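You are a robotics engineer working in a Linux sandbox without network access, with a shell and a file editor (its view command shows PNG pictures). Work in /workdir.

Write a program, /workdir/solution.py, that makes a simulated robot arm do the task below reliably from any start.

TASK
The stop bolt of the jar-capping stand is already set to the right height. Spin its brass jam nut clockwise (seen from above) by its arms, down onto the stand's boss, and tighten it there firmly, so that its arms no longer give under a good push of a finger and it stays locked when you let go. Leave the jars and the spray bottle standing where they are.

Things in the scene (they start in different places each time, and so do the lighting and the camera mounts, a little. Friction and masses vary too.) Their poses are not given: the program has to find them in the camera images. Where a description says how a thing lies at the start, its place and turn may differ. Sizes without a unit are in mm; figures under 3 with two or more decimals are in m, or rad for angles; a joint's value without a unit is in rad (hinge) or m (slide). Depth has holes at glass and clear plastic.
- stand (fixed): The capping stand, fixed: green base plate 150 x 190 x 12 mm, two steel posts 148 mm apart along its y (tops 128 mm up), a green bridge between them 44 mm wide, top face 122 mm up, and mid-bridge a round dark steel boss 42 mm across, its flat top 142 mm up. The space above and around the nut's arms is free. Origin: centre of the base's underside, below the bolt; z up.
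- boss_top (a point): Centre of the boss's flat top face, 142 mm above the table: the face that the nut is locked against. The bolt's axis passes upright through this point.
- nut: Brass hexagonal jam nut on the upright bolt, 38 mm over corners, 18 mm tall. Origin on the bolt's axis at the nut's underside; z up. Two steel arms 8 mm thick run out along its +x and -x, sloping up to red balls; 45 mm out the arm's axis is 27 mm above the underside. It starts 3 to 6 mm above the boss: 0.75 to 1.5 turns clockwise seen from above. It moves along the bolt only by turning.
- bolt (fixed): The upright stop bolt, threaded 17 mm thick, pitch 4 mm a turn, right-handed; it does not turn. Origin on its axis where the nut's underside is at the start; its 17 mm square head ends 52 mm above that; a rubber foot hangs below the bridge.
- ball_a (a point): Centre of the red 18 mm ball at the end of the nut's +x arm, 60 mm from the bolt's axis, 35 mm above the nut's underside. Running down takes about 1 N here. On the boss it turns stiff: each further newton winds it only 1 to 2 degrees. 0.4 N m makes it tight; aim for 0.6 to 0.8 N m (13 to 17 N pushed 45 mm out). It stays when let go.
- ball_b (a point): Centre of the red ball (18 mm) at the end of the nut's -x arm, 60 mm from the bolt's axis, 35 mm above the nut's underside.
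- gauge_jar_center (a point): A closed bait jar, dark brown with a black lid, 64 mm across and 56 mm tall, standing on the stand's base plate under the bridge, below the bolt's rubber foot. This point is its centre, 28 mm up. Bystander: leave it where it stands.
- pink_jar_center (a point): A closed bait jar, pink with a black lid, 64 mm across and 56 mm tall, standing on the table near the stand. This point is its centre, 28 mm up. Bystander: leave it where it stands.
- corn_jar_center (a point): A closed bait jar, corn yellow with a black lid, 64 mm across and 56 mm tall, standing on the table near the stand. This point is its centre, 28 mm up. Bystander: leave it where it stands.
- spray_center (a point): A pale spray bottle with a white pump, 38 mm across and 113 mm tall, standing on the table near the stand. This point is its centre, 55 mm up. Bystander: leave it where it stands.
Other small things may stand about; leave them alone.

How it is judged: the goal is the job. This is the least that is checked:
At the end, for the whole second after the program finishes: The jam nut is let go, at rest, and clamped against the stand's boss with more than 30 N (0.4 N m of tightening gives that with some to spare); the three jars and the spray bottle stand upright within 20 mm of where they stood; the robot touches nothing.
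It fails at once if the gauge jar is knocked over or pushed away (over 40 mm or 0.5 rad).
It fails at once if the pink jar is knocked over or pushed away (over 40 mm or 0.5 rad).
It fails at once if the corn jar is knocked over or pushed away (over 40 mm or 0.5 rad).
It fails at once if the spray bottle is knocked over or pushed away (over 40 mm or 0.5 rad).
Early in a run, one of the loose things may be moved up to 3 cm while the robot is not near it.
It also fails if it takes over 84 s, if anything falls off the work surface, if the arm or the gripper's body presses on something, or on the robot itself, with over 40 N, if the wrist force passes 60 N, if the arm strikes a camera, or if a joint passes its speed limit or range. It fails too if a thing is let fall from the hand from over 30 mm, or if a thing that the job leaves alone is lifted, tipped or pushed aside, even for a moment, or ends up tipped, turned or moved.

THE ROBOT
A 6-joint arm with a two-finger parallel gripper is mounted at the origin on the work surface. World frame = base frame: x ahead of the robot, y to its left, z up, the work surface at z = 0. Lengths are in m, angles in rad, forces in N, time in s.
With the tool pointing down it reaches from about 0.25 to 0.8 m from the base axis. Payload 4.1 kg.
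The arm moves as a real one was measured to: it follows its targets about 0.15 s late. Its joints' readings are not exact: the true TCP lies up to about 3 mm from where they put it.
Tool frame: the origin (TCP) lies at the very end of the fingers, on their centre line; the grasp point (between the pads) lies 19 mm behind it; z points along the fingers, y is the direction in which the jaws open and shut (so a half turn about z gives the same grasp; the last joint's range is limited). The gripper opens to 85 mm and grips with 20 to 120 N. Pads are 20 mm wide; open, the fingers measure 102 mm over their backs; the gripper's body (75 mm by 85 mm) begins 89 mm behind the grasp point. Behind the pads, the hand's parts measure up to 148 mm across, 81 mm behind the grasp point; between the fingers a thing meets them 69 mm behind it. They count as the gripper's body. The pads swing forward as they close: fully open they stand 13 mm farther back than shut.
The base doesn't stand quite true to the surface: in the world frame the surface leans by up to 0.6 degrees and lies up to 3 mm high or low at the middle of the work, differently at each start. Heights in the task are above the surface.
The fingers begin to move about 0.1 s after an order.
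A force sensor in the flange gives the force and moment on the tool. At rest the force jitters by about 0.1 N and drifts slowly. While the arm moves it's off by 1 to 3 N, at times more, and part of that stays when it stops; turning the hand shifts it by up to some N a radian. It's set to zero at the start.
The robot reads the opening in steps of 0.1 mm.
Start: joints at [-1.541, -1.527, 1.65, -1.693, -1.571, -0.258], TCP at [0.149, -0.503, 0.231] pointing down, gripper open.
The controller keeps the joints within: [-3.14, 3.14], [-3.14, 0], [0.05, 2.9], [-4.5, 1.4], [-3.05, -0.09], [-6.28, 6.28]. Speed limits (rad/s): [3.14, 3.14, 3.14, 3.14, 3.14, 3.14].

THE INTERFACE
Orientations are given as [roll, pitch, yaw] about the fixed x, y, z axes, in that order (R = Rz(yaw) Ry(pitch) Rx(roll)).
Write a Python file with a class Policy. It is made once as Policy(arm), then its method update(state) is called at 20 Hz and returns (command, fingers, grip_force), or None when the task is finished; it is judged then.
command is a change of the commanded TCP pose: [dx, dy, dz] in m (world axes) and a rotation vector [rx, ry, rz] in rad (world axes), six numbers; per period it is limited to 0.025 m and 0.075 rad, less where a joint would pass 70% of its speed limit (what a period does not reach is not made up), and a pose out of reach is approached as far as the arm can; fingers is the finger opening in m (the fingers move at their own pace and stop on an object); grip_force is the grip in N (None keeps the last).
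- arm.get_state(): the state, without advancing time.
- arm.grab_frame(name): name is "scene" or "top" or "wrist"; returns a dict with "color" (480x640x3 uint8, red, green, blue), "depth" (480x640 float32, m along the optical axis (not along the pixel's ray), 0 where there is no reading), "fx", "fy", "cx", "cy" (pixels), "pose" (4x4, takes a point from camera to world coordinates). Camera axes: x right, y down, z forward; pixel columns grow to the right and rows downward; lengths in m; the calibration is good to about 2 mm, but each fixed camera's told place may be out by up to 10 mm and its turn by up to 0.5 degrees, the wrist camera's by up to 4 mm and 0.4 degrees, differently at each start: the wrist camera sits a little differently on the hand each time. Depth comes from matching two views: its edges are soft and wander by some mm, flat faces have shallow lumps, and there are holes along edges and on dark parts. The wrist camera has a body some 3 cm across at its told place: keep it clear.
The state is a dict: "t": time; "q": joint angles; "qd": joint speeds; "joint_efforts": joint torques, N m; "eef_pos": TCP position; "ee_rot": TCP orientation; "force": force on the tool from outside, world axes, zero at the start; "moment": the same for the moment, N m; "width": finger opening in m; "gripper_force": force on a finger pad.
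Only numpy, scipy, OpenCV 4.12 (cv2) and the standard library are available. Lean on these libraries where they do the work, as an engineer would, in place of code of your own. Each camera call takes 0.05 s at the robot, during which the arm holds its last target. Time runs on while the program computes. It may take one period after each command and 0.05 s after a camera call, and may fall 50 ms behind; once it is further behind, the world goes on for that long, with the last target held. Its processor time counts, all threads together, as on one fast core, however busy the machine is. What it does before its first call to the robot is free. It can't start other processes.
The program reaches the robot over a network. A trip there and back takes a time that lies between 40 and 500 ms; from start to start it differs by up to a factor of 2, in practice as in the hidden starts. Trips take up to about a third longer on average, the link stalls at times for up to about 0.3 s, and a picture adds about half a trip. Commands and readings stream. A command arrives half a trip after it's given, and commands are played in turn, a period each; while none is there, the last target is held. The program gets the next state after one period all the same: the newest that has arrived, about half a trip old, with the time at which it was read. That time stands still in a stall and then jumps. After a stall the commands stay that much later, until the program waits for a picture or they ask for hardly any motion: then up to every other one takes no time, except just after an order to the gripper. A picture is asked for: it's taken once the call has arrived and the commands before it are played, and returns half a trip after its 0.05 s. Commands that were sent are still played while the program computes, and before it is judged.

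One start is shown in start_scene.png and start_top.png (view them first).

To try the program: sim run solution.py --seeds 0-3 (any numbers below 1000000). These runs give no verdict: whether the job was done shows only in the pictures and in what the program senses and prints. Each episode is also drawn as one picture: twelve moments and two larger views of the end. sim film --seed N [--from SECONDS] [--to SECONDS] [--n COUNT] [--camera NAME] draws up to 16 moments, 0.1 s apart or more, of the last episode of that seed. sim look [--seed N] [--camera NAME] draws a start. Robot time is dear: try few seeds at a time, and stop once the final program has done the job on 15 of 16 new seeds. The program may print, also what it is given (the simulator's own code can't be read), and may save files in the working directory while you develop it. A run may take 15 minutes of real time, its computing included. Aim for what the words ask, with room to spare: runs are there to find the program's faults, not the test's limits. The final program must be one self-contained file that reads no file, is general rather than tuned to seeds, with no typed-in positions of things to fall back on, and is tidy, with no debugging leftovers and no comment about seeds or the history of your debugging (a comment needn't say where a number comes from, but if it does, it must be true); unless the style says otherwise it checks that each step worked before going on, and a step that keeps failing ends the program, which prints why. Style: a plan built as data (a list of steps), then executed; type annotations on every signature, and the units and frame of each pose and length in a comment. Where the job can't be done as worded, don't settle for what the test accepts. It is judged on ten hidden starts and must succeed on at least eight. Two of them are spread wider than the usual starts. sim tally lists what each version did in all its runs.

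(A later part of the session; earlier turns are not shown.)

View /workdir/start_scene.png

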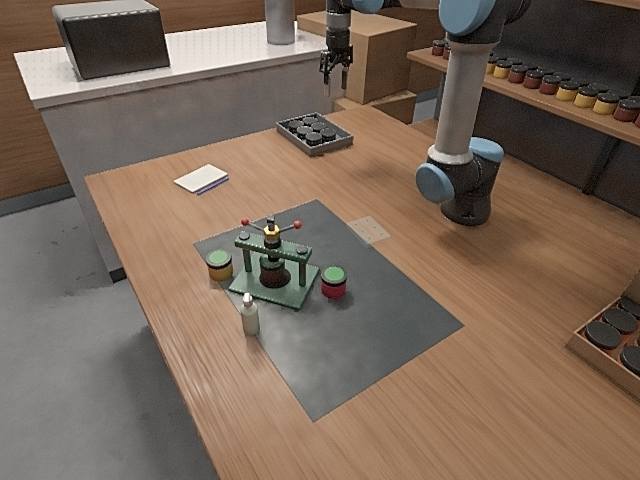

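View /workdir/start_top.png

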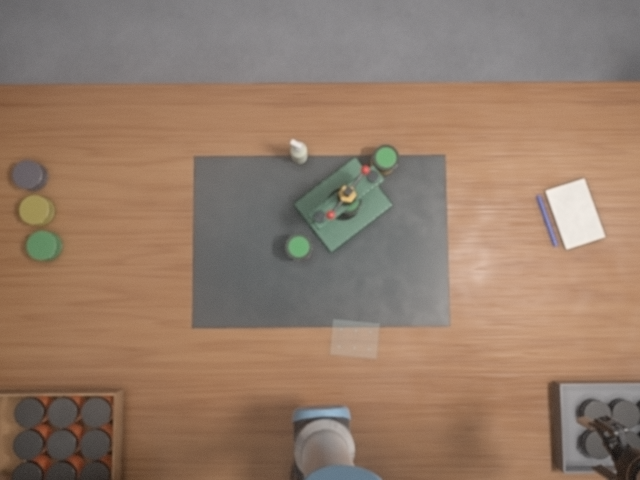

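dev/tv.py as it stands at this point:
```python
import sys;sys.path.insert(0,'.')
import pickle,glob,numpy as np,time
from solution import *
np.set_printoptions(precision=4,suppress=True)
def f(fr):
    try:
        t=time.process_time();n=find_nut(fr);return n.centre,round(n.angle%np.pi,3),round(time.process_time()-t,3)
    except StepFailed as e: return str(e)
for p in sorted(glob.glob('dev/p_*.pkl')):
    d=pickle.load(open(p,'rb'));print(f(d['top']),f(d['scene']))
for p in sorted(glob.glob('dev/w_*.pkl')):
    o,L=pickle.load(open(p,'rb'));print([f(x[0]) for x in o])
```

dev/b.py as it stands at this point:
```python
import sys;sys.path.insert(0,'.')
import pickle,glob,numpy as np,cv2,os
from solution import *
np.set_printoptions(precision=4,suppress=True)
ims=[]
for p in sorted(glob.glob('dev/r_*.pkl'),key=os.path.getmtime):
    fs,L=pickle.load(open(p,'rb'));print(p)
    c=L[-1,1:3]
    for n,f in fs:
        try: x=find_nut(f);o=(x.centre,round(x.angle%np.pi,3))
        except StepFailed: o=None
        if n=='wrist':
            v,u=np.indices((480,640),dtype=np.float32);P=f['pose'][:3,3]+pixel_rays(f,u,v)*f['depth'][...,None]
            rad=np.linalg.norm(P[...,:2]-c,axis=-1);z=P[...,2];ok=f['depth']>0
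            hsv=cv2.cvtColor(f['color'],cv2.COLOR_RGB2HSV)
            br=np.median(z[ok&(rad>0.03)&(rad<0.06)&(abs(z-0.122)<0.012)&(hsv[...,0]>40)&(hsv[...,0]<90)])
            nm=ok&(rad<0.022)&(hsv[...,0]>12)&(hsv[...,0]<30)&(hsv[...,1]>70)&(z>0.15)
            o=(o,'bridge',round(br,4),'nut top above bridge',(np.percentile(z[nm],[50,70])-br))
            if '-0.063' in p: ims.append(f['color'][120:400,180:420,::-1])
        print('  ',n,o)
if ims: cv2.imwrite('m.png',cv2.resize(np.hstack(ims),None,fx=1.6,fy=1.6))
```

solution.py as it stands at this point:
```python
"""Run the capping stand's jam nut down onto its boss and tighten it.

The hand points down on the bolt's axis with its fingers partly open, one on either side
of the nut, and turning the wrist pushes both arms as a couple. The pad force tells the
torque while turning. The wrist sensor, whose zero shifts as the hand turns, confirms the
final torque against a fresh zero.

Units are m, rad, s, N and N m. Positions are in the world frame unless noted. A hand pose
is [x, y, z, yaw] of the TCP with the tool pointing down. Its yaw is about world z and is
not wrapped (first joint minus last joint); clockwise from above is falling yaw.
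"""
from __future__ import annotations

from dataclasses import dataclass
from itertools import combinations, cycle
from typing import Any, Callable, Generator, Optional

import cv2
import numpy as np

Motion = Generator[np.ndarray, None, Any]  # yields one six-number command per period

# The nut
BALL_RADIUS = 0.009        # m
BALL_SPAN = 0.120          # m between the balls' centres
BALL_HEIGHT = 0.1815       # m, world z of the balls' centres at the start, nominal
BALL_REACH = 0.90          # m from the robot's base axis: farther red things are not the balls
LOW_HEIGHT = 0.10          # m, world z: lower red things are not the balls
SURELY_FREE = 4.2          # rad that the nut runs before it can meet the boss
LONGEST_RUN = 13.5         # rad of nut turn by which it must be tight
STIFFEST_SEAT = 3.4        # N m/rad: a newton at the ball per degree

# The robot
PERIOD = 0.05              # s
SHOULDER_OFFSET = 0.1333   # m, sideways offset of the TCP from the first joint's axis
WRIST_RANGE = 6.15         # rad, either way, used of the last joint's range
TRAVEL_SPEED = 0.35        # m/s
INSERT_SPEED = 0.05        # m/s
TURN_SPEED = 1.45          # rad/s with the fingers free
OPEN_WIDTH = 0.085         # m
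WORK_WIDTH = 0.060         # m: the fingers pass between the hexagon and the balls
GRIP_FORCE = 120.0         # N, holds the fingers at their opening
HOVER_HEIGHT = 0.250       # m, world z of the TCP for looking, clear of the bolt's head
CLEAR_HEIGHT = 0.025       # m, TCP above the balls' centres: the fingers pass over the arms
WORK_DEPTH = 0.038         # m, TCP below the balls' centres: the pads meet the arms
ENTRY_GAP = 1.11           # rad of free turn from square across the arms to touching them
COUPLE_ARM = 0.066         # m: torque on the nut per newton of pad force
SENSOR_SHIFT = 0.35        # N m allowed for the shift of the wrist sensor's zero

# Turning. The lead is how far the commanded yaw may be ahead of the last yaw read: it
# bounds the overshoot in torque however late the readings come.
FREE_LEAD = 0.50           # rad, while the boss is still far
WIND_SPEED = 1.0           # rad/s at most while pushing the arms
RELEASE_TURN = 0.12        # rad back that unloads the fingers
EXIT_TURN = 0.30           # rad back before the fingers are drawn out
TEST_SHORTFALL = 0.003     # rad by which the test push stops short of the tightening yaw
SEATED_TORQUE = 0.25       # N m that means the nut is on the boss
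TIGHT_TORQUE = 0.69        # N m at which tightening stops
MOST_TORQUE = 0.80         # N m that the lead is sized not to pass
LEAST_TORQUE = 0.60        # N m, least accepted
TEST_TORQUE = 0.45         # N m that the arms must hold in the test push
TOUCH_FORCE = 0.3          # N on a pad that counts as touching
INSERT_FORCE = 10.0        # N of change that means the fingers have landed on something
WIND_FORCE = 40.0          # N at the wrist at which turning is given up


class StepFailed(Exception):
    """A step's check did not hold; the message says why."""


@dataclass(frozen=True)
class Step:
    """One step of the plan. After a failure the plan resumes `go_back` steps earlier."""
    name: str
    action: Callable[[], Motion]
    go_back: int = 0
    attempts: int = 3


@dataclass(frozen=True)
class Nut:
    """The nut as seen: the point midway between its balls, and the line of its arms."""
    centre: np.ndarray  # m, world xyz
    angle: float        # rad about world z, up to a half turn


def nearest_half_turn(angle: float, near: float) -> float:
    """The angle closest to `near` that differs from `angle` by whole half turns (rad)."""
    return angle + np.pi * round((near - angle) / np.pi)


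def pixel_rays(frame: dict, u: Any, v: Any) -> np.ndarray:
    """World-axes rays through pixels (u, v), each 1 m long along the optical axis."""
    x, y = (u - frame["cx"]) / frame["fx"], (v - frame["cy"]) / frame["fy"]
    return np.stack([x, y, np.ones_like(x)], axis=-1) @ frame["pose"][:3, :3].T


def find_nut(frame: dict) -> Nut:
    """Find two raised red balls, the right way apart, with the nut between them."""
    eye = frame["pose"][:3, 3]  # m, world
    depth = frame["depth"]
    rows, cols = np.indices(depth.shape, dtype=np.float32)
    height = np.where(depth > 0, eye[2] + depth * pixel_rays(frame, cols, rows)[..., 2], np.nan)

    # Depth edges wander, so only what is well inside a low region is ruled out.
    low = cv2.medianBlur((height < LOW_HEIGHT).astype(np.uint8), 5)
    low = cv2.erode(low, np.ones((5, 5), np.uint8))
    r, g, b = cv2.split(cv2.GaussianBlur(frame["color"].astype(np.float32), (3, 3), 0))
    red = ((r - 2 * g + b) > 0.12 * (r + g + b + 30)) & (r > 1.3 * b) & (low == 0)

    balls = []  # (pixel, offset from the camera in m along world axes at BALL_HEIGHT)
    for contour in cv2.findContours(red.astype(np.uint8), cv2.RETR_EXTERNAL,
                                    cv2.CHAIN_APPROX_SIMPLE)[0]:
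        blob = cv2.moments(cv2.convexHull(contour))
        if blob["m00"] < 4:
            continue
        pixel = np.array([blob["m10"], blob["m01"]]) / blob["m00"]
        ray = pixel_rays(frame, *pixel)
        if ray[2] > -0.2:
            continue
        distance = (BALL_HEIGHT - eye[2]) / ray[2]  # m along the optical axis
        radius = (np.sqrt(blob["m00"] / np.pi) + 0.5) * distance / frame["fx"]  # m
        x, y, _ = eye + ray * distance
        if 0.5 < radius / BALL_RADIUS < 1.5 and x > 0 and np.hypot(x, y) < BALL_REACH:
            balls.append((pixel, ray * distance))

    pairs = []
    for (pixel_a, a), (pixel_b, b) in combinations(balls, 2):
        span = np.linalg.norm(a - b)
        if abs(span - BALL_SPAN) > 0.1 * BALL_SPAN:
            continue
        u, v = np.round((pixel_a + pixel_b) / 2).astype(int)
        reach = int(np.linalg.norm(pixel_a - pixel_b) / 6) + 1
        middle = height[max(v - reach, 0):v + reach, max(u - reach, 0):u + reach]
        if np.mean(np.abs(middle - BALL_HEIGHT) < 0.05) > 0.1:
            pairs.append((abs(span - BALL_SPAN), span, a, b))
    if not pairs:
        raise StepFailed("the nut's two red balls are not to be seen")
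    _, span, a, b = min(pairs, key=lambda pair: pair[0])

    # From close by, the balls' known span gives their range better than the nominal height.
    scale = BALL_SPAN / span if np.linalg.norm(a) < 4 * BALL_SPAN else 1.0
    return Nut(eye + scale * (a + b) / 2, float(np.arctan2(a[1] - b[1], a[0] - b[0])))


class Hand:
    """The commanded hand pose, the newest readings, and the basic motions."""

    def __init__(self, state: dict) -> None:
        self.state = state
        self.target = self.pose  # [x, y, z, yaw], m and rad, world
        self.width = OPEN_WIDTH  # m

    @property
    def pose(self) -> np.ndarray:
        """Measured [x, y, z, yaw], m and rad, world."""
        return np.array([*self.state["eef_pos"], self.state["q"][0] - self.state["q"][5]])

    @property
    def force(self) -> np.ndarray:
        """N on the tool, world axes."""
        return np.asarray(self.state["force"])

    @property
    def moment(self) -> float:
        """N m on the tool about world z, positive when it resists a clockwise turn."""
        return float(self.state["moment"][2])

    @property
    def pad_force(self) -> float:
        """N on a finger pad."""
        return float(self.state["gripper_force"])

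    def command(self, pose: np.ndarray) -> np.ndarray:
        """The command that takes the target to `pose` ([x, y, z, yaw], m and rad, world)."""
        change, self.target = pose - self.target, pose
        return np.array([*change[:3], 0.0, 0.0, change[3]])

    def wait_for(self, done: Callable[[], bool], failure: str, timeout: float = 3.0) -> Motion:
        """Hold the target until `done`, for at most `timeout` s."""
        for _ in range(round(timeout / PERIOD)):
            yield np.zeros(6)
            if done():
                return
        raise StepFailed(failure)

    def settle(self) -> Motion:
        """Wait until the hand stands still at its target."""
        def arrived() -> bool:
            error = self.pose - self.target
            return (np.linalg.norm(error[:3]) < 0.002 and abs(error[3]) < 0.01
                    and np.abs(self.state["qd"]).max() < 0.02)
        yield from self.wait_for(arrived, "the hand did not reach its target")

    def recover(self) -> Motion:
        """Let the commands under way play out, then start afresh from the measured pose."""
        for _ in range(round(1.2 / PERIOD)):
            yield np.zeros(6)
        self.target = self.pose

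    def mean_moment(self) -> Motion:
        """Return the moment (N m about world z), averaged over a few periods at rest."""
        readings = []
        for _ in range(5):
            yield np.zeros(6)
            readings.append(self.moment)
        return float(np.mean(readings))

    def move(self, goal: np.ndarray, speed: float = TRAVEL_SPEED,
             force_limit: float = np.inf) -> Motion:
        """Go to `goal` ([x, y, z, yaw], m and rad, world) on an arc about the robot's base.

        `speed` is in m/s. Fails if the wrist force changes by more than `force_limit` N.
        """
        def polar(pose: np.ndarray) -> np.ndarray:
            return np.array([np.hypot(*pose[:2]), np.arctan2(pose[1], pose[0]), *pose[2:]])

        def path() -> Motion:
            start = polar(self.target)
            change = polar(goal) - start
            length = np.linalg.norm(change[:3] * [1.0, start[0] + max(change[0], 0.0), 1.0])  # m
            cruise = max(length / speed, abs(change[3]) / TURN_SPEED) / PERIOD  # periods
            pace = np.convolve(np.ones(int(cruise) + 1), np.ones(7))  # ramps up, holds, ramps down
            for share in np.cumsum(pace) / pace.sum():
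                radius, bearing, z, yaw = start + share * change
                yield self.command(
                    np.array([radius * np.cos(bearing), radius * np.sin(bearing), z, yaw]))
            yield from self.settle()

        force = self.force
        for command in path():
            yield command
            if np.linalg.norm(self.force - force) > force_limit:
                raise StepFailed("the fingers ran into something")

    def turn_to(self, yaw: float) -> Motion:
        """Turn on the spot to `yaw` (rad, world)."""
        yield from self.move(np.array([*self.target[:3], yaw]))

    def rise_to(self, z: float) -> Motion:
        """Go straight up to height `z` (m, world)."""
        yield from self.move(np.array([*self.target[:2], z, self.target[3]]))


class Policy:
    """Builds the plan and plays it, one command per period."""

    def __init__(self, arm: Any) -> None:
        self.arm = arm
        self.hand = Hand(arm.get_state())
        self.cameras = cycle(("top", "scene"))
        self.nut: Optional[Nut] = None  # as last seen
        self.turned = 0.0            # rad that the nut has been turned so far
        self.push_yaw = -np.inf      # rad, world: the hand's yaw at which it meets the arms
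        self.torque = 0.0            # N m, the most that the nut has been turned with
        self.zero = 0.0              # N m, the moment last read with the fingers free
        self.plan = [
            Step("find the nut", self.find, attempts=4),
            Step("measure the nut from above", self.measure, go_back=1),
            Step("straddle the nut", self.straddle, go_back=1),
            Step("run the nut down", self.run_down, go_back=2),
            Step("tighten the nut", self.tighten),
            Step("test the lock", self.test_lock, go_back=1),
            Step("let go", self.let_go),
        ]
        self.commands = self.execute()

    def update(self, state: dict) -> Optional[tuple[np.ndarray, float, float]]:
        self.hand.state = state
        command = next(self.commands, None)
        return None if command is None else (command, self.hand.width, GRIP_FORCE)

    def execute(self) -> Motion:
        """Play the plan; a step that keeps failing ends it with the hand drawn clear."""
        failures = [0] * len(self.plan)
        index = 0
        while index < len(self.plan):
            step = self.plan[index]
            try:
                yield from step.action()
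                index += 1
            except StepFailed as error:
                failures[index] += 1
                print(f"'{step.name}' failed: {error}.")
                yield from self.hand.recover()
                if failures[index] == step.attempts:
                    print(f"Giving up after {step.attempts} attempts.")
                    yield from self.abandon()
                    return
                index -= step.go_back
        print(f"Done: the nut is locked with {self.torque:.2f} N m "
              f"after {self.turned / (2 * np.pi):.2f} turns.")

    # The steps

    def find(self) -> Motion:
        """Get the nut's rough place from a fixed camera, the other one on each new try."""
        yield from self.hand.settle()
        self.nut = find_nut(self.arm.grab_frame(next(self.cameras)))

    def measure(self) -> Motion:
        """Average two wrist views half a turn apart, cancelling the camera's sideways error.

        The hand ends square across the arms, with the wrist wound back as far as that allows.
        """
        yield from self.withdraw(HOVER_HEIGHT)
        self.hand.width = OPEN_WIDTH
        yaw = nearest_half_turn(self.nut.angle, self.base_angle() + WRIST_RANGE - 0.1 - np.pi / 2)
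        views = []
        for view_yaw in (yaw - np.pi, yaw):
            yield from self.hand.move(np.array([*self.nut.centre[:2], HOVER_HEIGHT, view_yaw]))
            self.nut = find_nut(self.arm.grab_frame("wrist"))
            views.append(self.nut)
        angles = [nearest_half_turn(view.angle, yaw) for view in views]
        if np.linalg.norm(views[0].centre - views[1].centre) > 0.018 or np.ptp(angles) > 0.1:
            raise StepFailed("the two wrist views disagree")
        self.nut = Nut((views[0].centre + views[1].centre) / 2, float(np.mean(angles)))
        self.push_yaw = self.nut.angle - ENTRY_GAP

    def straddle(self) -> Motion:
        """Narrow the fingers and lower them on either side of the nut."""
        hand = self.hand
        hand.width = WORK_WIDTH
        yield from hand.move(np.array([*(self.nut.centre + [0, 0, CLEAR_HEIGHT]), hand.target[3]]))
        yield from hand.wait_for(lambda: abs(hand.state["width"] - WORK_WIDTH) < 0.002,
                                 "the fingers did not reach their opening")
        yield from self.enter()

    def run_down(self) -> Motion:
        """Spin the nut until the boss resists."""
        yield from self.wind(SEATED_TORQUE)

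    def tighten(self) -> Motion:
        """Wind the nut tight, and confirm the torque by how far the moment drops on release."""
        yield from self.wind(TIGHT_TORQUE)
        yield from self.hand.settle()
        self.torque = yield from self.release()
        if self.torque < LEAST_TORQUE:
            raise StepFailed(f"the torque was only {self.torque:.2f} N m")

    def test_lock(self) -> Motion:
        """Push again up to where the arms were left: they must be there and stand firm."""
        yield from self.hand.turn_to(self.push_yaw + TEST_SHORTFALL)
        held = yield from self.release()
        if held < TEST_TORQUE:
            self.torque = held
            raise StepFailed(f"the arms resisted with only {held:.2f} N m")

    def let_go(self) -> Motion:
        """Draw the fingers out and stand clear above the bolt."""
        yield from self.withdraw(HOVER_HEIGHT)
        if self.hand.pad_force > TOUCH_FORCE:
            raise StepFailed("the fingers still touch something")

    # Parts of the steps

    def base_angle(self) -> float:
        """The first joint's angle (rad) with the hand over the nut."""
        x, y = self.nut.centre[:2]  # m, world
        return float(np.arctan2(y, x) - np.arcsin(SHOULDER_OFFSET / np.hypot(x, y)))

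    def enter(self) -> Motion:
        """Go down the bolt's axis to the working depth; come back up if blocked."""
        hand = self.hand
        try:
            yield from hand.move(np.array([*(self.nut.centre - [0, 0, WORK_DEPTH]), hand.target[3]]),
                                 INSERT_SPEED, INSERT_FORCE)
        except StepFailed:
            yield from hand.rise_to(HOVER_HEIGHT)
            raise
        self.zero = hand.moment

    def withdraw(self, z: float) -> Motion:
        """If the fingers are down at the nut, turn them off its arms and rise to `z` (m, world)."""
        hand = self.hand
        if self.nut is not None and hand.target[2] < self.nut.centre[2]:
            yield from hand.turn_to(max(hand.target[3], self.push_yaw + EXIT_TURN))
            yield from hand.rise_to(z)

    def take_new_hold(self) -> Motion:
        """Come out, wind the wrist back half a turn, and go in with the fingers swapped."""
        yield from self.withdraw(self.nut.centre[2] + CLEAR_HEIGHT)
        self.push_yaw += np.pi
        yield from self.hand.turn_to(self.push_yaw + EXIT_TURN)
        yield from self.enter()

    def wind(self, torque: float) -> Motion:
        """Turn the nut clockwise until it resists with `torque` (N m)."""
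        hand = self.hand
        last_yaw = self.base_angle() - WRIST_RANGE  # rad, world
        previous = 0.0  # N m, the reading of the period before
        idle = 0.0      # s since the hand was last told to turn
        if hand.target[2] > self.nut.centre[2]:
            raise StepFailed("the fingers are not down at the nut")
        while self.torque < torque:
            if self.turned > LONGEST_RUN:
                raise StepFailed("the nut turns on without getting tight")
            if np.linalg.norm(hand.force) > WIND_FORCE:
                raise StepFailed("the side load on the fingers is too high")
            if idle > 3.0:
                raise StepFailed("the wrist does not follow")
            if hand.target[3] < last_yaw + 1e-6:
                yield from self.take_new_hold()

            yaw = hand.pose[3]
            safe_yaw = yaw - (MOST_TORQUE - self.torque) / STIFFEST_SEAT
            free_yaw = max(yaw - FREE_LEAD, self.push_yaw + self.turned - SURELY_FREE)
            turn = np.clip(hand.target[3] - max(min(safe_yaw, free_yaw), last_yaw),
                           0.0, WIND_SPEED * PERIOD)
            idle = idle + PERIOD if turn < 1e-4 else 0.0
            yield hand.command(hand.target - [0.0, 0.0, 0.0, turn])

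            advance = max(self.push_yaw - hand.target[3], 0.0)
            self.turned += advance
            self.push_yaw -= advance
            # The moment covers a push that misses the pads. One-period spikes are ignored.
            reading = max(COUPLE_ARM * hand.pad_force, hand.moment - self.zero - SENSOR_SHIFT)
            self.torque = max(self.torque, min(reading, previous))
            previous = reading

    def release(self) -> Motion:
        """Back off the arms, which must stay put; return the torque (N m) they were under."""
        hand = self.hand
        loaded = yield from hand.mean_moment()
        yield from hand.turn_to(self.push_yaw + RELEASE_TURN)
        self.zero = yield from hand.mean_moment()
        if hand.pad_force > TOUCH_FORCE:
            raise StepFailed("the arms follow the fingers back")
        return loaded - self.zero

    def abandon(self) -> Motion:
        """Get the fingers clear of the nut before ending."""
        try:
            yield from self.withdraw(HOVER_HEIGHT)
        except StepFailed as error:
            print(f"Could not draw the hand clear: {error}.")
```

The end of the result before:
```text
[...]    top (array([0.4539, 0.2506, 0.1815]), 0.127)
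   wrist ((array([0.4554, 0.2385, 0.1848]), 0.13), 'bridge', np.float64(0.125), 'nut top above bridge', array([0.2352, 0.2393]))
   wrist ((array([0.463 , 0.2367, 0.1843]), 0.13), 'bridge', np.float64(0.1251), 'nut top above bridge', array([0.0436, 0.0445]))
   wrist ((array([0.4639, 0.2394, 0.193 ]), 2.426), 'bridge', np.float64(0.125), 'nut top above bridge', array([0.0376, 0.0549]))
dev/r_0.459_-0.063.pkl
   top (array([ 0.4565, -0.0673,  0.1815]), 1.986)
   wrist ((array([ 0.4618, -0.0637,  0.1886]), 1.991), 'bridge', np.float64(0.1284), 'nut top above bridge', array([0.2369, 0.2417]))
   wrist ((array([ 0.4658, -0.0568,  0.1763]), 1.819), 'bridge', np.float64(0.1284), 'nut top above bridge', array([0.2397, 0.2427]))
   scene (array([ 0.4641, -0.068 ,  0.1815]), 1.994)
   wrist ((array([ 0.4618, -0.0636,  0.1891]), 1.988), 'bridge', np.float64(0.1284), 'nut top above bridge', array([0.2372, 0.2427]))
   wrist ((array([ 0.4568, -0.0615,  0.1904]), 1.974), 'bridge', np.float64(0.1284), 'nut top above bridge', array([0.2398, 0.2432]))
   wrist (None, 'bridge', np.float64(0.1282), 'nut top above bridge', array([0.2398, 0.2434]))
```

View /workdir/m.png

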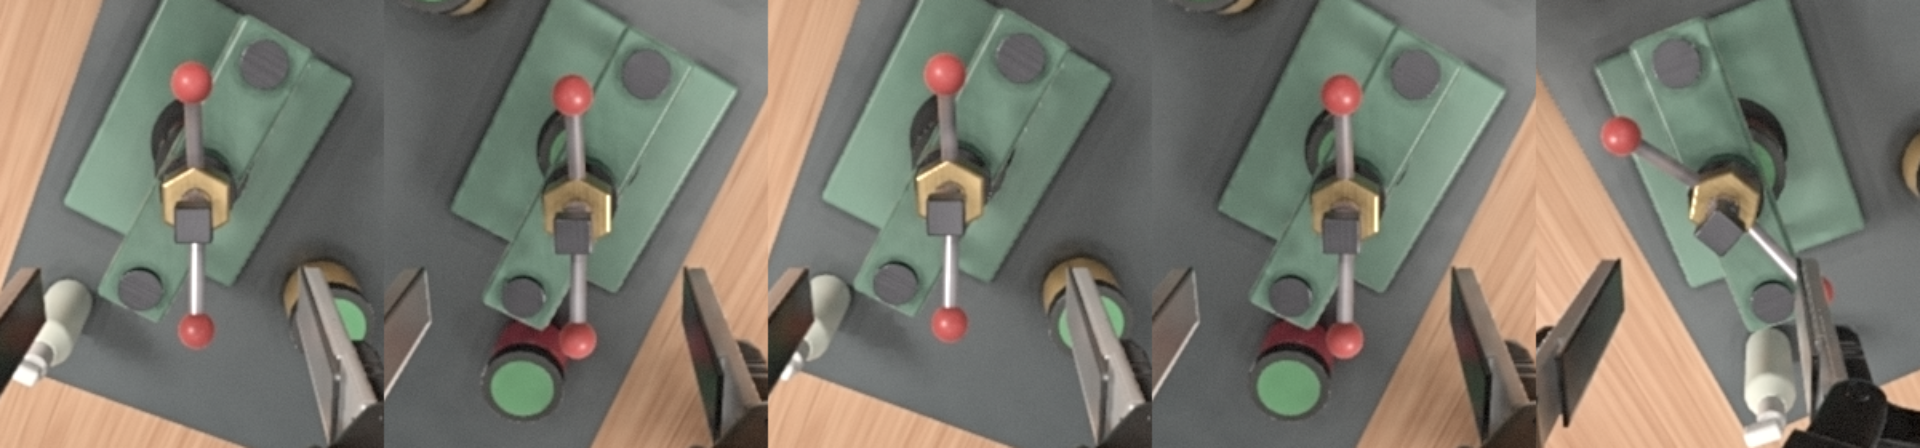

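```bash
cd /workdir; python3 - <<'E'
s=open('solution.py').read()
a=s.index('def find_nut'); b=s.index('    pairs = []')
s=s[:a]+'''def height_map(frame: dict) -> np.ndarray:
    """World z (m) of every pixel; NaN where there is no depth."""
    depth = frame["depth"]
    rows, cols = np.indices(depth.shape, dtype=np.float32)
    height = frame["pose"][2, 3] + depth * pixel_rays(frame, cols, rows)[..., 2]
    return np.where(depth > 0, height, np.nan)


def patch(image: np.ndarray, pixel: np.ndarray, reach: float) -> np.ndarray:
    """The square of `image` within `reach` pixels of `pixel` (column, row)."""
    (u, v), n = np.round(pixel).astype(int), round(reach)
    return image[max(v - n, 0):v + n + 1, max(u - n, 0):u + n + 1]


def fit_circle(colour: np.ndarray, guess: np.ndarray, radius: float) -> np.ndarray:
    """Centre (column, row) near `guess` of the circle of `radius` pixels that follows edges best."""
    shifts = np.linspace(-0.3, 0.3, 25) * radius
    centres = guess + np.stack(np.meshgrid(shifts, shifts), axis=-1).reshape(-1, 2)
    turn = np.linspace(0, 2 * np.pi, 32, endpoint=False)
    spokes = np.stack([np.cos(turn), np.sin(turn)], axis=-1)
    inside, outside = (
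        cv2.remap(colour, (centres[:, None] + r * spokes).astype(np.float32), None, cv2.INTER_LINEAR)
        for r in (radius - 1, radius + 1))
    contrast = np.linalg.norm(inside - outside, axis=-1)
    return centres[np.argmax(np.sqrt(contrast).sum(axis=1))]


def find_balls(frame: dict, height: np.ndarray) -> list[np.ndarray]:
    """Pixels (column, row) of the raised, red, ball-sized things within reach."""
    # Depth edges wander, so only what is well inside a low region is ruled out.
    low = cv2.medianBlur((height < LOW_HEIGHT).astype(np.uint8), 5)
    low = cv2.erode(low, np.ones((5, 5), np.uint8))
    colour = cv2.GaussianBlur(frame["color"].astype(np.float32), (3, 3), 0)
    r, g, b = cv2.split(colour)
    red = ((r - 2 * g + b) > 0.12 * (r + g + b + 30)) & (r > 1.3 * b) & (low == 0)

    eye = frame["pose"][:3, 3]  # m, world
    balls = []
    for contour in cv2.findContours(red.astype(np.uint8), cv2.RETR_EXTERNAL,
                                    cv2.CHAIN_APPROX_SIMPLE)[0]:
        u, v, w, h = cv2.boundingRect(contour)
        ray = pixel_rays(frame, u + w / 2, v + h / 2)
        if min(w, h) < 3 or ray[2] > -0.2:
            continue
        distance = (BALL_HEIGHT - eye[2]) / ray[2]  # m along the optical axis
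        x, y, _ = eye + distance * ray              # m, world
        if x < 0 or np.hypot(x, y) > BALL_REACH:
            continue
        # The pink jar can merge with a ball in front of it: take the blob's thickest spot.
        blob = cv2.drawContours(np.zeros((h + 2, w + 2), np.uint8), [contour], 0, 1, cv2.FILLED,
                                offset=(1 - u, 1 - v))
        _, thickness, _, spot = cv2.minMaxLoc(
            cv2.distanceTransform(blob, cv2.DIST_L2, cv2.DIST_MASK_PRECISE))
        radius = BALL_RADIUS * frame["fx"] / distance  # pixels
        pixel = np.array(spot) + [u - 1, v - 1]
        core = patch(height, pixel, radius / 2)
        raised = np.sum(core > LOW_HEIGHT) >= np.sum(core < LOW_HEIGHT)
        if raised and 0.5 < thickness / radius < 1.5:
            balls.append(fit_circle(colour, pixel, radius))
    return balls


def find_nut(frame: dict) -> Nut:
    """Find two balls that are the right way apart and have the nut between them."""
    eye = frame["pose"][:3, 3]  # m, world
    height = height_map(frame)
'''+s[b:]
a=s.index('    pairs = []'); b=s.index('        if np.mean(np.abs(middle')
s=s[:a]+'''    pairs = []
    for pixel_a, pixel_b in combinations(find_balls(frame, height), 2):
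        rays = pixel_rays(frame, *np.transpose([pixel_a, pixel_b]))
        a, b = rays * (BALL_HEIGHT - eye[2]) / rays[:, 2:]  # m from the camera, world axes
        span = np.linalg.norm(a - b)
        if abs(span - BALL_SPAN) > 0.1 * BALL_SPAN:
            continue
        middle = patch(height, (pixel_a + pixel_b) / 2, np.linalg.norm(pixel_a - pixel_b) / 6)
'''+s[b:]
s=s.replace("TEST_SHORTFALL = 0.003 ","TEST_SHORTFALL = 0.001 ")
open('solution.py','w').write(s)
E
sed -i 's/&(z>0.15)/\&(z>0.15)\&(z<0.185)/' dev/b.py; python3 dev/tv.py; python3 dev/b.py
```

```text
(array([ 0.5483, -0.1005,  0.1815]), 0.726, 0.052) (array([ 0.5499, -0.0871,  0.1815]), 0.697, 0.042)
(array([ 0.6174, -0.0282,  0.1815]), 0.306, 0.04) (array([ 0.6089, -0.0132,  0.1815]), 0.293, 0.039)
(array([0.4529, 0.2502, 0.1815]), 0.123, 0.04) (array([0.4675, 0.2399, 0.1815]), 0.128, 0.033)
(array([ 0.602 , -0.0361,  0.1815]), 1.165, 0.041) (array([ 0.5837, -0.0463,  0.1815]), 1.184, 0.039)
(array([ 0.5429, -0.0565,  0.1815]), 0.573, 0.033) (array([ 0.5412, -0.0678,  0.1815]), 0.613, 0.033)
(array([ 0.6581, -0.0231,  0.1815]), 0.047, 0.041) (array([ 0.6618, -0.0294,  0.1815]), 0.056, 0.041)
[(array([ 0.5448, -0.0963,  0.1808]), 0.726, 0.046), (array([ 0.5455, -0.0926,  0.1815]), 0.728, 0.038)]
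[(array([ 0.6605, -0.0249,  0.1792]), 0.056, 0.039), (array([ 0.6579, -0.0203,  0.1796]), 0.053, 0.032)]
[(array([ 0.55  , -0.0591,  0.184 ]), 0.594, 0.038), (array([ 0.5499, -0.0553,  0.184 ]), 0.596, 0.034)]
dev/r_0.550_-0.057.pkl
   top (array([ 0.5429, -0.0565,  0.1815]), 0.573)
   wrist ((array([ 0.5496, -0.059 ,  0.1838]), 0.594), 'bridge', np.float64(0.1229), 'nut top above bridge', array([0.0433, 0.044 ]))
   wrist ((array([ 0.5497, -0.0554,  0.1843]), 0.596), 'bridge', np.float64(0.123), 'nut top above bridge', array([0.0433, 0.044 ]))
   wrist (None, 'bridge', np.float64(0.1228), 'nut top above bridge', array([0.0372, 0.038 ]))
dev/r_0.459_0.238.pkl
   top (array([0.4525, 0.2502, 0.1815]), 0.124)
   wrist ((array([0.4558, 0.2386, 0.1843]), 0.133), 'bridge', np.float64(0.125), 'nut top above bridge', array([0.0433, 0.044 ]))
   wrist ((array([0.463 , 0.2367, 0.1848]), 0.135), 'bridge', np.float64(0.1251), 'nut top above bridge', array([0.0434, 0.0441]))
   wrist ((array([0.4634, 0.2388, 0.1935]), 2.409), 'bridge', np.float64(0.125), 'nut top above bridge', array([0.0369, 0.0376]))
dev/r_0.459_-0.063.pkl
   top (array([ 0.4562, -0.0674,  0.1815]), 1.979)
   wrist ((array([ 0.4616, -0.0636,  0.1902]), 1.988), 'bridge', np.float64(0.1284), 'nut top above bridge', array([0.0429, 0.0436]))
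   wrist ((array([ 0.4559, -0.0621,  0.1901]), 1.988), 'bridge', np.float64(0.1284), 'nut top above bridge', array([0.0431, 0.0438]))
   scene (array([ 0.4642, -0.0682,  0.1815]), 1.983)
   wrist ((array([ 0.4618, -0.0637,  0.1894]), 1.988), 'bridge', np.float64(0.1284), 'nut top above bridge', array([0.0431, 0.0438]))
   wrist ((array([ 0.4566, -0.0619,  0.1896]), 1.98), 'bridge', np.float64(0.1284), 'nut top above bridge', array([0.0431, 0.0438]))
   wrist (None, 'bridge', np.float64(0.1282), 'nut top above bridge', array([0.0372, 0.0379]))
```

```bash
cd /workdir; python3 - <<'E'
s=open('solution.py').read()
a=s.index("            yaw = hand.pose[3]\n            safe_yaw"); b=s.index("            idle = idle + PERIOD")
s=s[:a]+'''            goal = hand.pose[3] - (MOST_TORQUE - self.torque) / STIFFEST_SEAT  # rad, world yaw
            if self.torque < SEATED_TORQUE:
                end_of_free_run = self.push_yaw + self.turned - SURELY_FREE    # rad, world yaw
                goal = min(goal, max(hand.pose[3] - FREE_LEAD, end_of_free_run))
            turn = np.clip(hand.target[3] - max(goal, last_yaw), 0.0, WIND_SPEED * PERIOD)
'''+s[b:]
open('solution.py','w').write(s)
E
sim run solution.py --seeds 100-105
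```

```text
seed 100: ran (35.3 s)
  peaks (forces smoothed over 0.04 s; joint_speed as a share of its limit): {'wrist_N': 9.15, 'joint_speed': 0.45}
  printed:
    Done: the nut is locked with 0.68 N m after 1.62 turns.
seed 101: ran (47.27 s)
  peaks (forces smoothed over 0.04 s; joint_speed as a share of its limit): {'wrist_N': 9.3, 'joint_speed': 0.45}
  printed:
    Done: the nut is locked with 0.68 N m after 1.67 turns.
seed 102: ran (51.03 s)
  peaks (forces smoothed over 0.04 s; joint_speed as a share of its limit): {'wrist_N': 6.47, 'joint_speed': 0.45}
  printed:
    Done: the nut is locked with 0.70 N m after 1.71 turns.
seed 103: ran (35.28 s)
  peaks (forces smoothed over 0.04 s; joint_speed as a share of its limit): {'wrist_N': 6.22, 'joint_speed': 0.46}
  printed:
    Done: the nut is locked with 0.69 N m after 1.27 turns.
seed 104: ran (36.25 s)
  peaks (forces smoothed over 0.04 s; joint_speed as a share of its limit): {'wrist_N': 6.75, 'joint_speed': 0.45}
  printed:
    Done: the nut is locked with 0.69 N m after 1.57 turns.
seed 105: ran (52.14 s)
  peaks (forces smoothed over 0.04 s; joint_speed as a share of its limit): {'wrist_N': 6.49, 'joint_speed': 0.46}
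  printed:
    Done: the nut is locked with 0.70 N m after 1.69 turns.
seed 100 drawn, picture: /workdir/pics/film_20_100.png
seed 101 drawn, picture: /workdir/pics/film_20_101.png
seed 102 drawn, picture: /workdir/pics/film_20_102.png
seed 103 drawn, picture: /workdir/pics/film_20_103.png
seed 104 drawn, picture: /workdir/pics/film_20_104.png
seed 105 drawn, picture: /workdir/pics/film_20_105.png
6 run
```

```bash
cd /workdir; sim film --seed 101 --from 8 --to 47 --n 12 --camera wrist; cat solution.py | sed -n 55,175p; awk 'length>100' solution.py
```

View /workdir/pics/film_20_105.png

```text
picture: /workdir/pics/part_0_101.png
EXIT_TURN = 0.30           # rad back before the fingers are drawn out
TEST_SHORTFALL = 0.001     # rad by which the test push stops short of the tightening yaw
SEATED_TORQUE = 0.25       # N m that means the nut is on the boss
TIGHT_TORQUE = 0.69        # N m at which tightening stops
MOST_TORQUE = 0.80         # N m that the lead is sized not to pass
LEAST_TORQUE = 0.60        # N m, least accepted
TEST_TORQUE = 0.45         # N m that the arms must hold in the test push
TOUCH_FORCE = 0.3          # N on a pad that counts as touching
INSERT_FORCE = 10.0        # N of change that means the fingers have landed on something
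WIND_FORCE = 40.0          # N at the wrist at which turning is given up


class StepFailed(Exception):
    """A step's check did not hold; the message says why."""


@dataclass(frozen=True)
class Step:
    """One step of the plan. After a failure the plan resumes `go_back` steps earlier."""
    name: str
    action: Callable[[], Motion]
    go_back: int = 0
    attempts: int = 3


@dataclass(frozen=True)
class Nut:
    """The nut as seen: the point midway between its balls, and the line of its arms."""
    centre: np.ndarray  # m, world xyz
    angle: float        # rad about world z, up to a half turn


def nearest_half_turn(angle: float, near: float) -> float:
    """The angle closest to `near` that differs from `angle` by whole half turns (rad)."""
    return angle + np.pi * round((near - angle) / np.pi)


def pixel_rays(frame: dict, u: Any, v: Any) -> np.ndarray:
    """World-axes rays through pixels (u, v), each 1 m long along the optical axis."""
    x, y = (u - frame["cx"]) / frame["fx"], (v - frame["cy"]) / frame["fy"]
    return np.stack([x, y, np.ones_like(x)], axis=-1) @ frame["pose"][:3, :3].T


def height_map(frame: dict) -> np.ndarray:
    """World z (m) of every pixel; NaN where there is no depth."""
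    depth = frame["depth"]
    rows, cols = np.indices(depth.shape, dtype=np.float32)
    height = frame["pose"][2, 3] + depth * pixel_rays(frame, cols, rows)[..., 2]
    return np.where(depth > 0, height, np.nan)


def patch(image: np.ndarray, pixel: np.ndarray, reach: float) -> np.ndarray:
    """The square of `image` within `reach` pixels of `pixel` (column, row)."""
    (u, v), n = np.round(pixel).astype(int), round(reach)
    return image[max(v - n, 0):v + n + 1, max(u - n, 0):u + n + 1]


def fit_circle(colour: np.ndarray, guess: np.ndarray, radius: float) -> np.ndarray:
    """Centre (column, row) near `guess` of the circle of `radius` pixels that follows edges best."""
    shifts = np.linspace(-0.3, 0.3, 25) * radius
    centres = guess + np.stack(np.meshgrid(shifts, shifts), axis=-1).reshape(-1, 2)
    turn = np.linspace(0, 2 * np.pi, 32, endpoint=False)
    spokes = np.stack([np.cos(turn), np.sin(turn)], axis=-1)
    inside, outside = (
        cv2.remap(colour, (centres[:, None] + r * spokes).astype(np.float32), None, cv2.INTER_LINEAR)
        for r in (radius - 1, radius + 1))
    contrast = np.linalg.norm(inside - outside, axis=-1)
    return centres[np.argmax(np.sqrt(contrast).sum(axis=1))]


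def find_balls(frame: dict, height: np.ndarray) -> list[np.ndarray]:
    """Pixels (column, row) of the raised, red, ball-sized things within reach."""
    # Depth edges wander, so only what is well inside a low region is ruled out.
    low = cv2.medianBlur((height < LOW_HEIGHT).astype(np.uint8), 5)
    low = cv2.erode(low, np.ones((5, 5), np.uint8))
    colour = cv2.GaussianBlur(frame["color"].astype(np.float32), (3, 3), 0)
    r, g, b = cv2.split(colour)
    red = ((r - 2 * g + b) > 0.12 * (r + g + b + 30)) & (r > 1.3 * b) & (low == 0)

    eye = frame["pose"][:3, 3]  # m, world
    balls = []
    for contour in cv2.findContours(red.astype(np.uint8), cv2.RETR_EXTERNAL,
                                    cv2.CHAIN_APPROX_SIMPLE)[0]:
        u, v, w, h = cv2.boundingRect(contour)
        ray = pixel_rays(frame, u + w / 2, v + h / 2)
        if min(w, h) < 3 or ray[2] > -0.2:
            continue
        distance = (BALL_HEIGHT - eye[2]) / ray[2]  # m along the optical axis
        x, y, _ = eye + distance * ray              # m, world
        if x < 0 or np.hypot(x, y) > BALL_REACH:
            continue
        # The pink jar can merge with a ball in front of it: take the blob's thickest spot.
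        blob = cv2.drawContours(np.zeros((h + 2, w + 2), np.uint8), [contour], 0, 1, cv2.FILLED,
                                offset=(1 - u, 1 - v))
        _, thickness, _, spot = cv2.minMaxLoc(
            cv2.distanceTransform(blob, cv2.DIST_L2, cv2.DIST_MASK_PRECISE))
        radius = BALL_RADIUS * frame["fx"] / distance  # pixels
        pixel = np.array(spot) + [u - 1, v - 1]
        core = patch(height, pixel, radius / 2)
        raised = np.sum(core > LOW_HEIGHT) >= np.sum(core < LOW_HEIGHT)
        if raised and 0.5 < thickness / radius < 1.5:
            balls.append(fit_circle(colour, pixel, radius))
    return balls


def find_nut(frame: dict) -> Nut:
    """Find two balls that are the right way apart and have the nut between them."""
    eye = frame["pose"][:3, 3]  # m, world
    height = height_map(frame)
    pairs = []
    for pixel_a, pixel_b in combinations(find_balls(frame, height), 2):
        rays = pixel_rays(frame, *np.transpose([pixel_a, pixel_b]))
        a, b = rays * (BALL_HEIGHT - eye[2]) / rays[:, 2:]  # m from the camera, world axes
        span = np.linalg.norm(a - b)
        if abs(span - BALL_SPAN) > 0.1 * BALL_SPAN:
            continue
        middle = patch(height, (pixel_a + pixel_b) / 2, np.linalg.norm(pixel_a - pixel_b) / 6)
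        if np.mean(np.abs(middle - BALL_HEIGHT) < 0.05) > 0.1:
            pairs.append((abs(span - BALL_SPAN), span, a, b))
    if not pairs:
        raise StepFailed("the nut's two red balls are not to be seen")
    """Centre (column, row) near `guess` of the circle of `radius` pixels that follows edges best."""
        cv2.remap(colour, (centres[:, None] + r * spokes).astype(np.float32), None, cv2.INTER_LINEAR)
            yield from hand.move(np.array([*(self.nut.centre - [0, 0, WORK_DEPTH]), hand.target[3]]),
```

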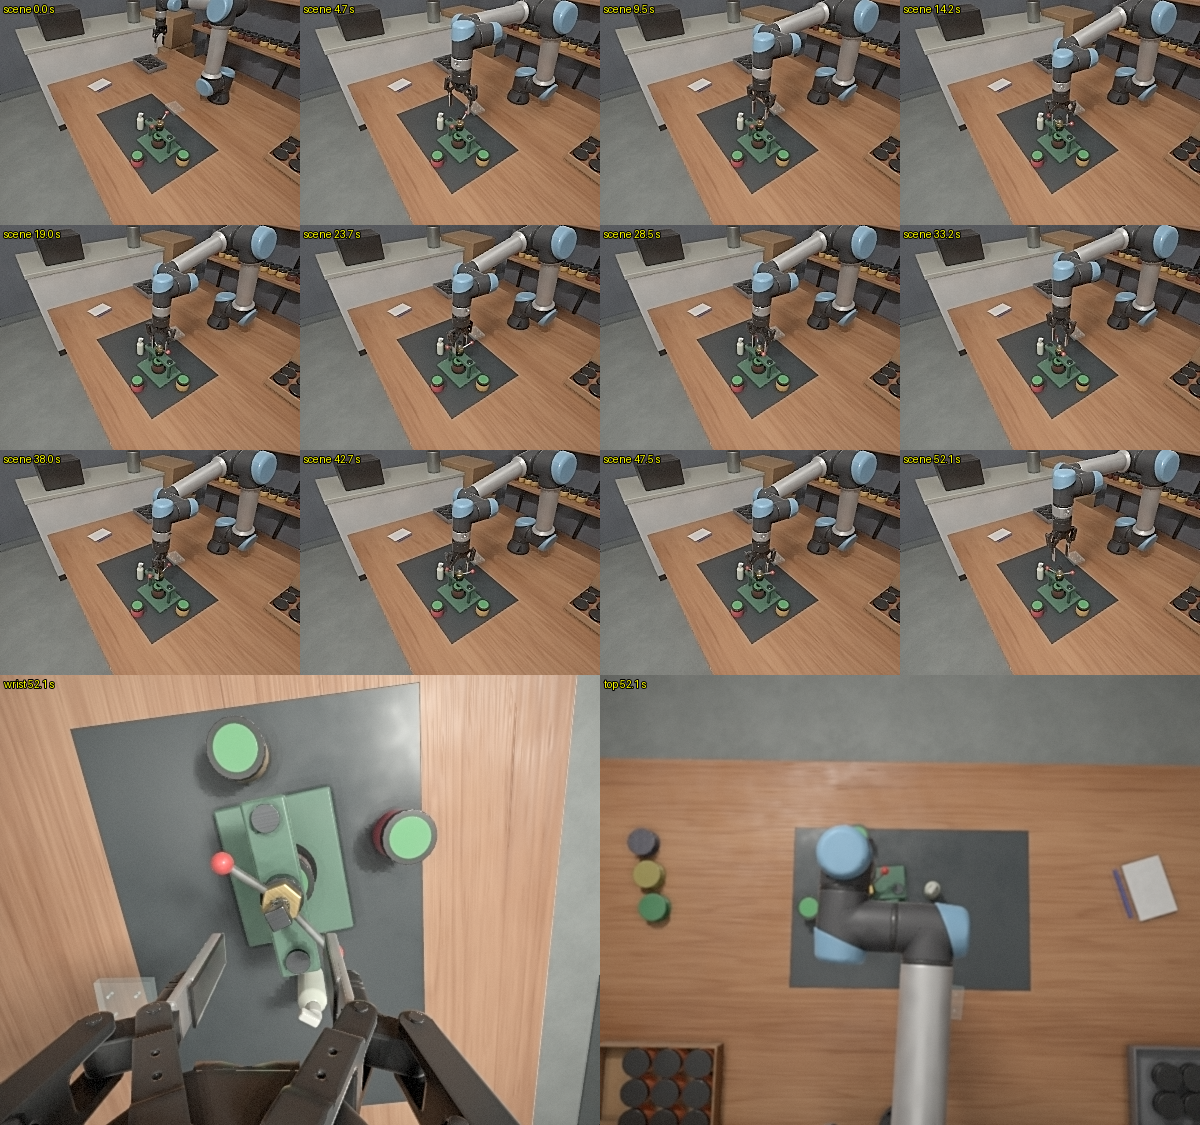

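```bash
cd /workdir; sim run solution.py --seeds 106-115 | grep -v printed; sim tally
```

View /workdir/pics/part_0_101.png

```text
seed 106: ran (36.92 s)
  peaks (forces smoothed over 0.04 s; joint_speed as a share of its limit): {'wrist_N': 9.05, 'joint_speed': 0.45}
    Done: the nut is locked with 0.70 N m after 1.24 turns.
seed 107: ran (43.23 s)
  peaks (forces smoothed over 0.04 s; joint_speed as a share of its limit): {'wrist_N': 7.09, 'joint_speed': 0.45}
    Done: the nut is locked with 0.70 N m after 1.36 turns.
seed 108: ran (37.8 s)
  peaks (forces smoothed over 0.04 s; joint_speed as a share of its limit): {'wrist_N': 4.11, 'joint_speed': 0.45}
    Done: the nut is locked with 0.69 N m after 1.37 turns.
seed 109: ran (32.34 s)
  peaks (forces smoothed over 0.04 s; joint_speed as a share of its limit): {'wrist_N': 6.3, 'joint_speed': 0.45}
    Done: the nut is locked with 0.68 N m after 1.12 turns.
seed 110: ran (31.26 s)
  peaks (forces smoothed over 0.04 s; joint_speed as a share of its limit): {'wrist_N': 7.45, 'joint_speed': 0.45}
    Done: the nut is locked with 0.71 N m after 1.06 turns.
seed 111: ran (46.28 s)
  peaks (forces smoothed over 0.04 s; joint_speed as a share of its limit): {'wrist_N': 4.71, 'joint_speed': 0.45}
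    Done: the nut is locked with 0.70 N m after 1.64 turns.
seed 112: ran (51.51 s)
  peaks (forces smoothed over 0.04 s; joint_speed as a share of its limit): {'wrist_N': 3.06, 'joint_speed': 0.45}
    Done: the nut is locked with 0.69 N m after 1.64 turns.
seed 113: ran (35.43 s)
  peaks (forces smoothed over 0.04 s; joint_speed as a share of its limit): {'wrist_N': 7.42, 'joint_speed': 0.45}
    Done: the nut is locked with 0.70 N m after 1.39 turns.
seed 114: ran (44.69 s)
  peaks (forces smoothed over 0.04 s; joint_speed as a share of its limit): {'wrist_N': 3.85, 'joint_speed': 0.45}
    Done: the nut is locked with 0.69 N m after 1.37 turns.
seed 115: ran (47.41 s)
  peaks (forces smoothed over 0.04 s; joint_speed as a share of its limit): {'wrist_N': 2.87, 'joint_speed': 0.45}
    Done: the nut is locked with 0.70 N m after 1.48 turns.
seed 106 drawn, picture: /workdir/pics/film_30_106.png
seed 107 drawn, picture: /workdir/pics/film_30_107.png
seed 108 drawn, picture: /workdir/pics/film_30_108.png
seed 109 drawn, picture: /workdir/pics/film_30_109.png
seed 110 drawn, picture: /workdir/pics/film_30_110.png
seed 111 drawn, picture: /workdir/pics/film_30_111.png
seed 112 drawn, picture: /workdir/pics/film_30_112.png
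seed 113 drawn, picture: /workdir/pics/film_30_113.png
seed 114 drawn, picture: /workdir/pics/film_30_114.png
seed 115 drawn, picture: /workdir/pics/film_30_115.png
10 run
version 1, dev/probe.py: 6 runs, on seeds 0-5; peak wrist force 0 N, highest fall 0 mm, largest shift of a thing to be left alone 0 mm
version 2, dev/probe2.py: 3 runs, on seeds 3-5; peak wrist force 1 N, highest fall 0 mm, largest shift of a thing to be left alone 0 mm
version 3, dev/logged.py: 2 runs, on seeds 3-4; peak wrist force 20 N, highest fall 0 mm, largest shift of a thing to be left alone 0 mm
version 4, dev/logged.py: 3 runs, on seeds 1,4,6; peak wrist force 5 N, highest fall 0 mm, largest shift of a thing to be left alone 0 mm
version 5, solution.py as it stands: 16 runs, on seeds 100-115; peak wrist force 9 N, highest fall 0 mm, largest shift of a thing to be left alone 0 mm
```

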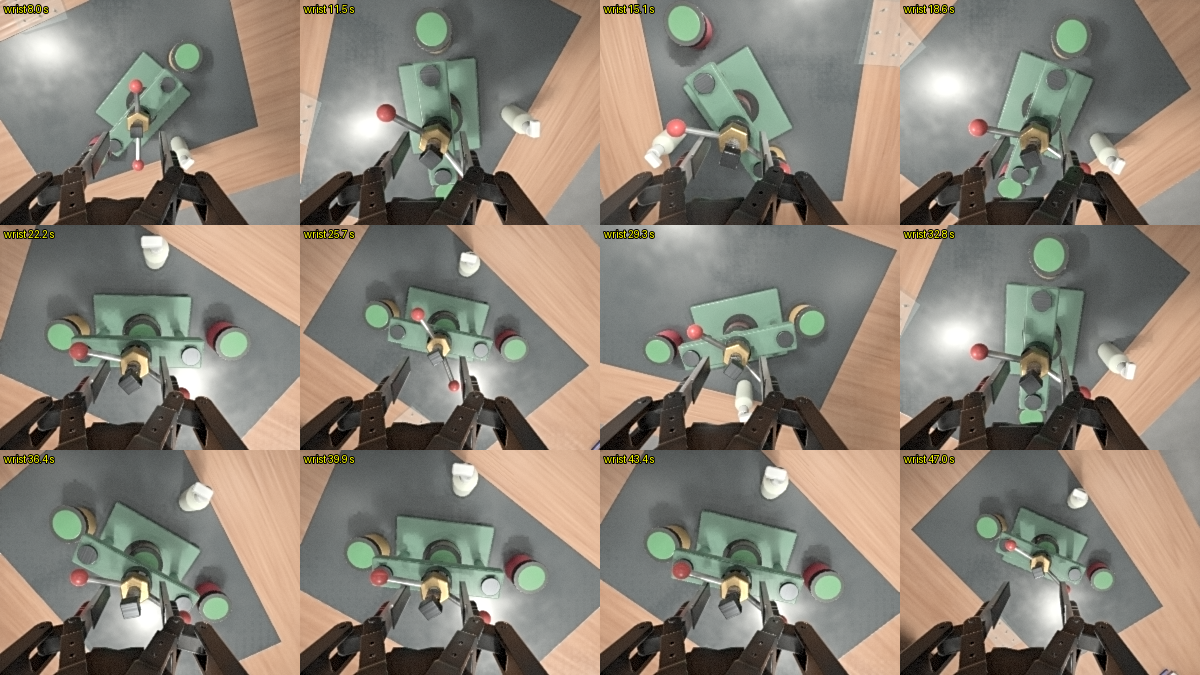

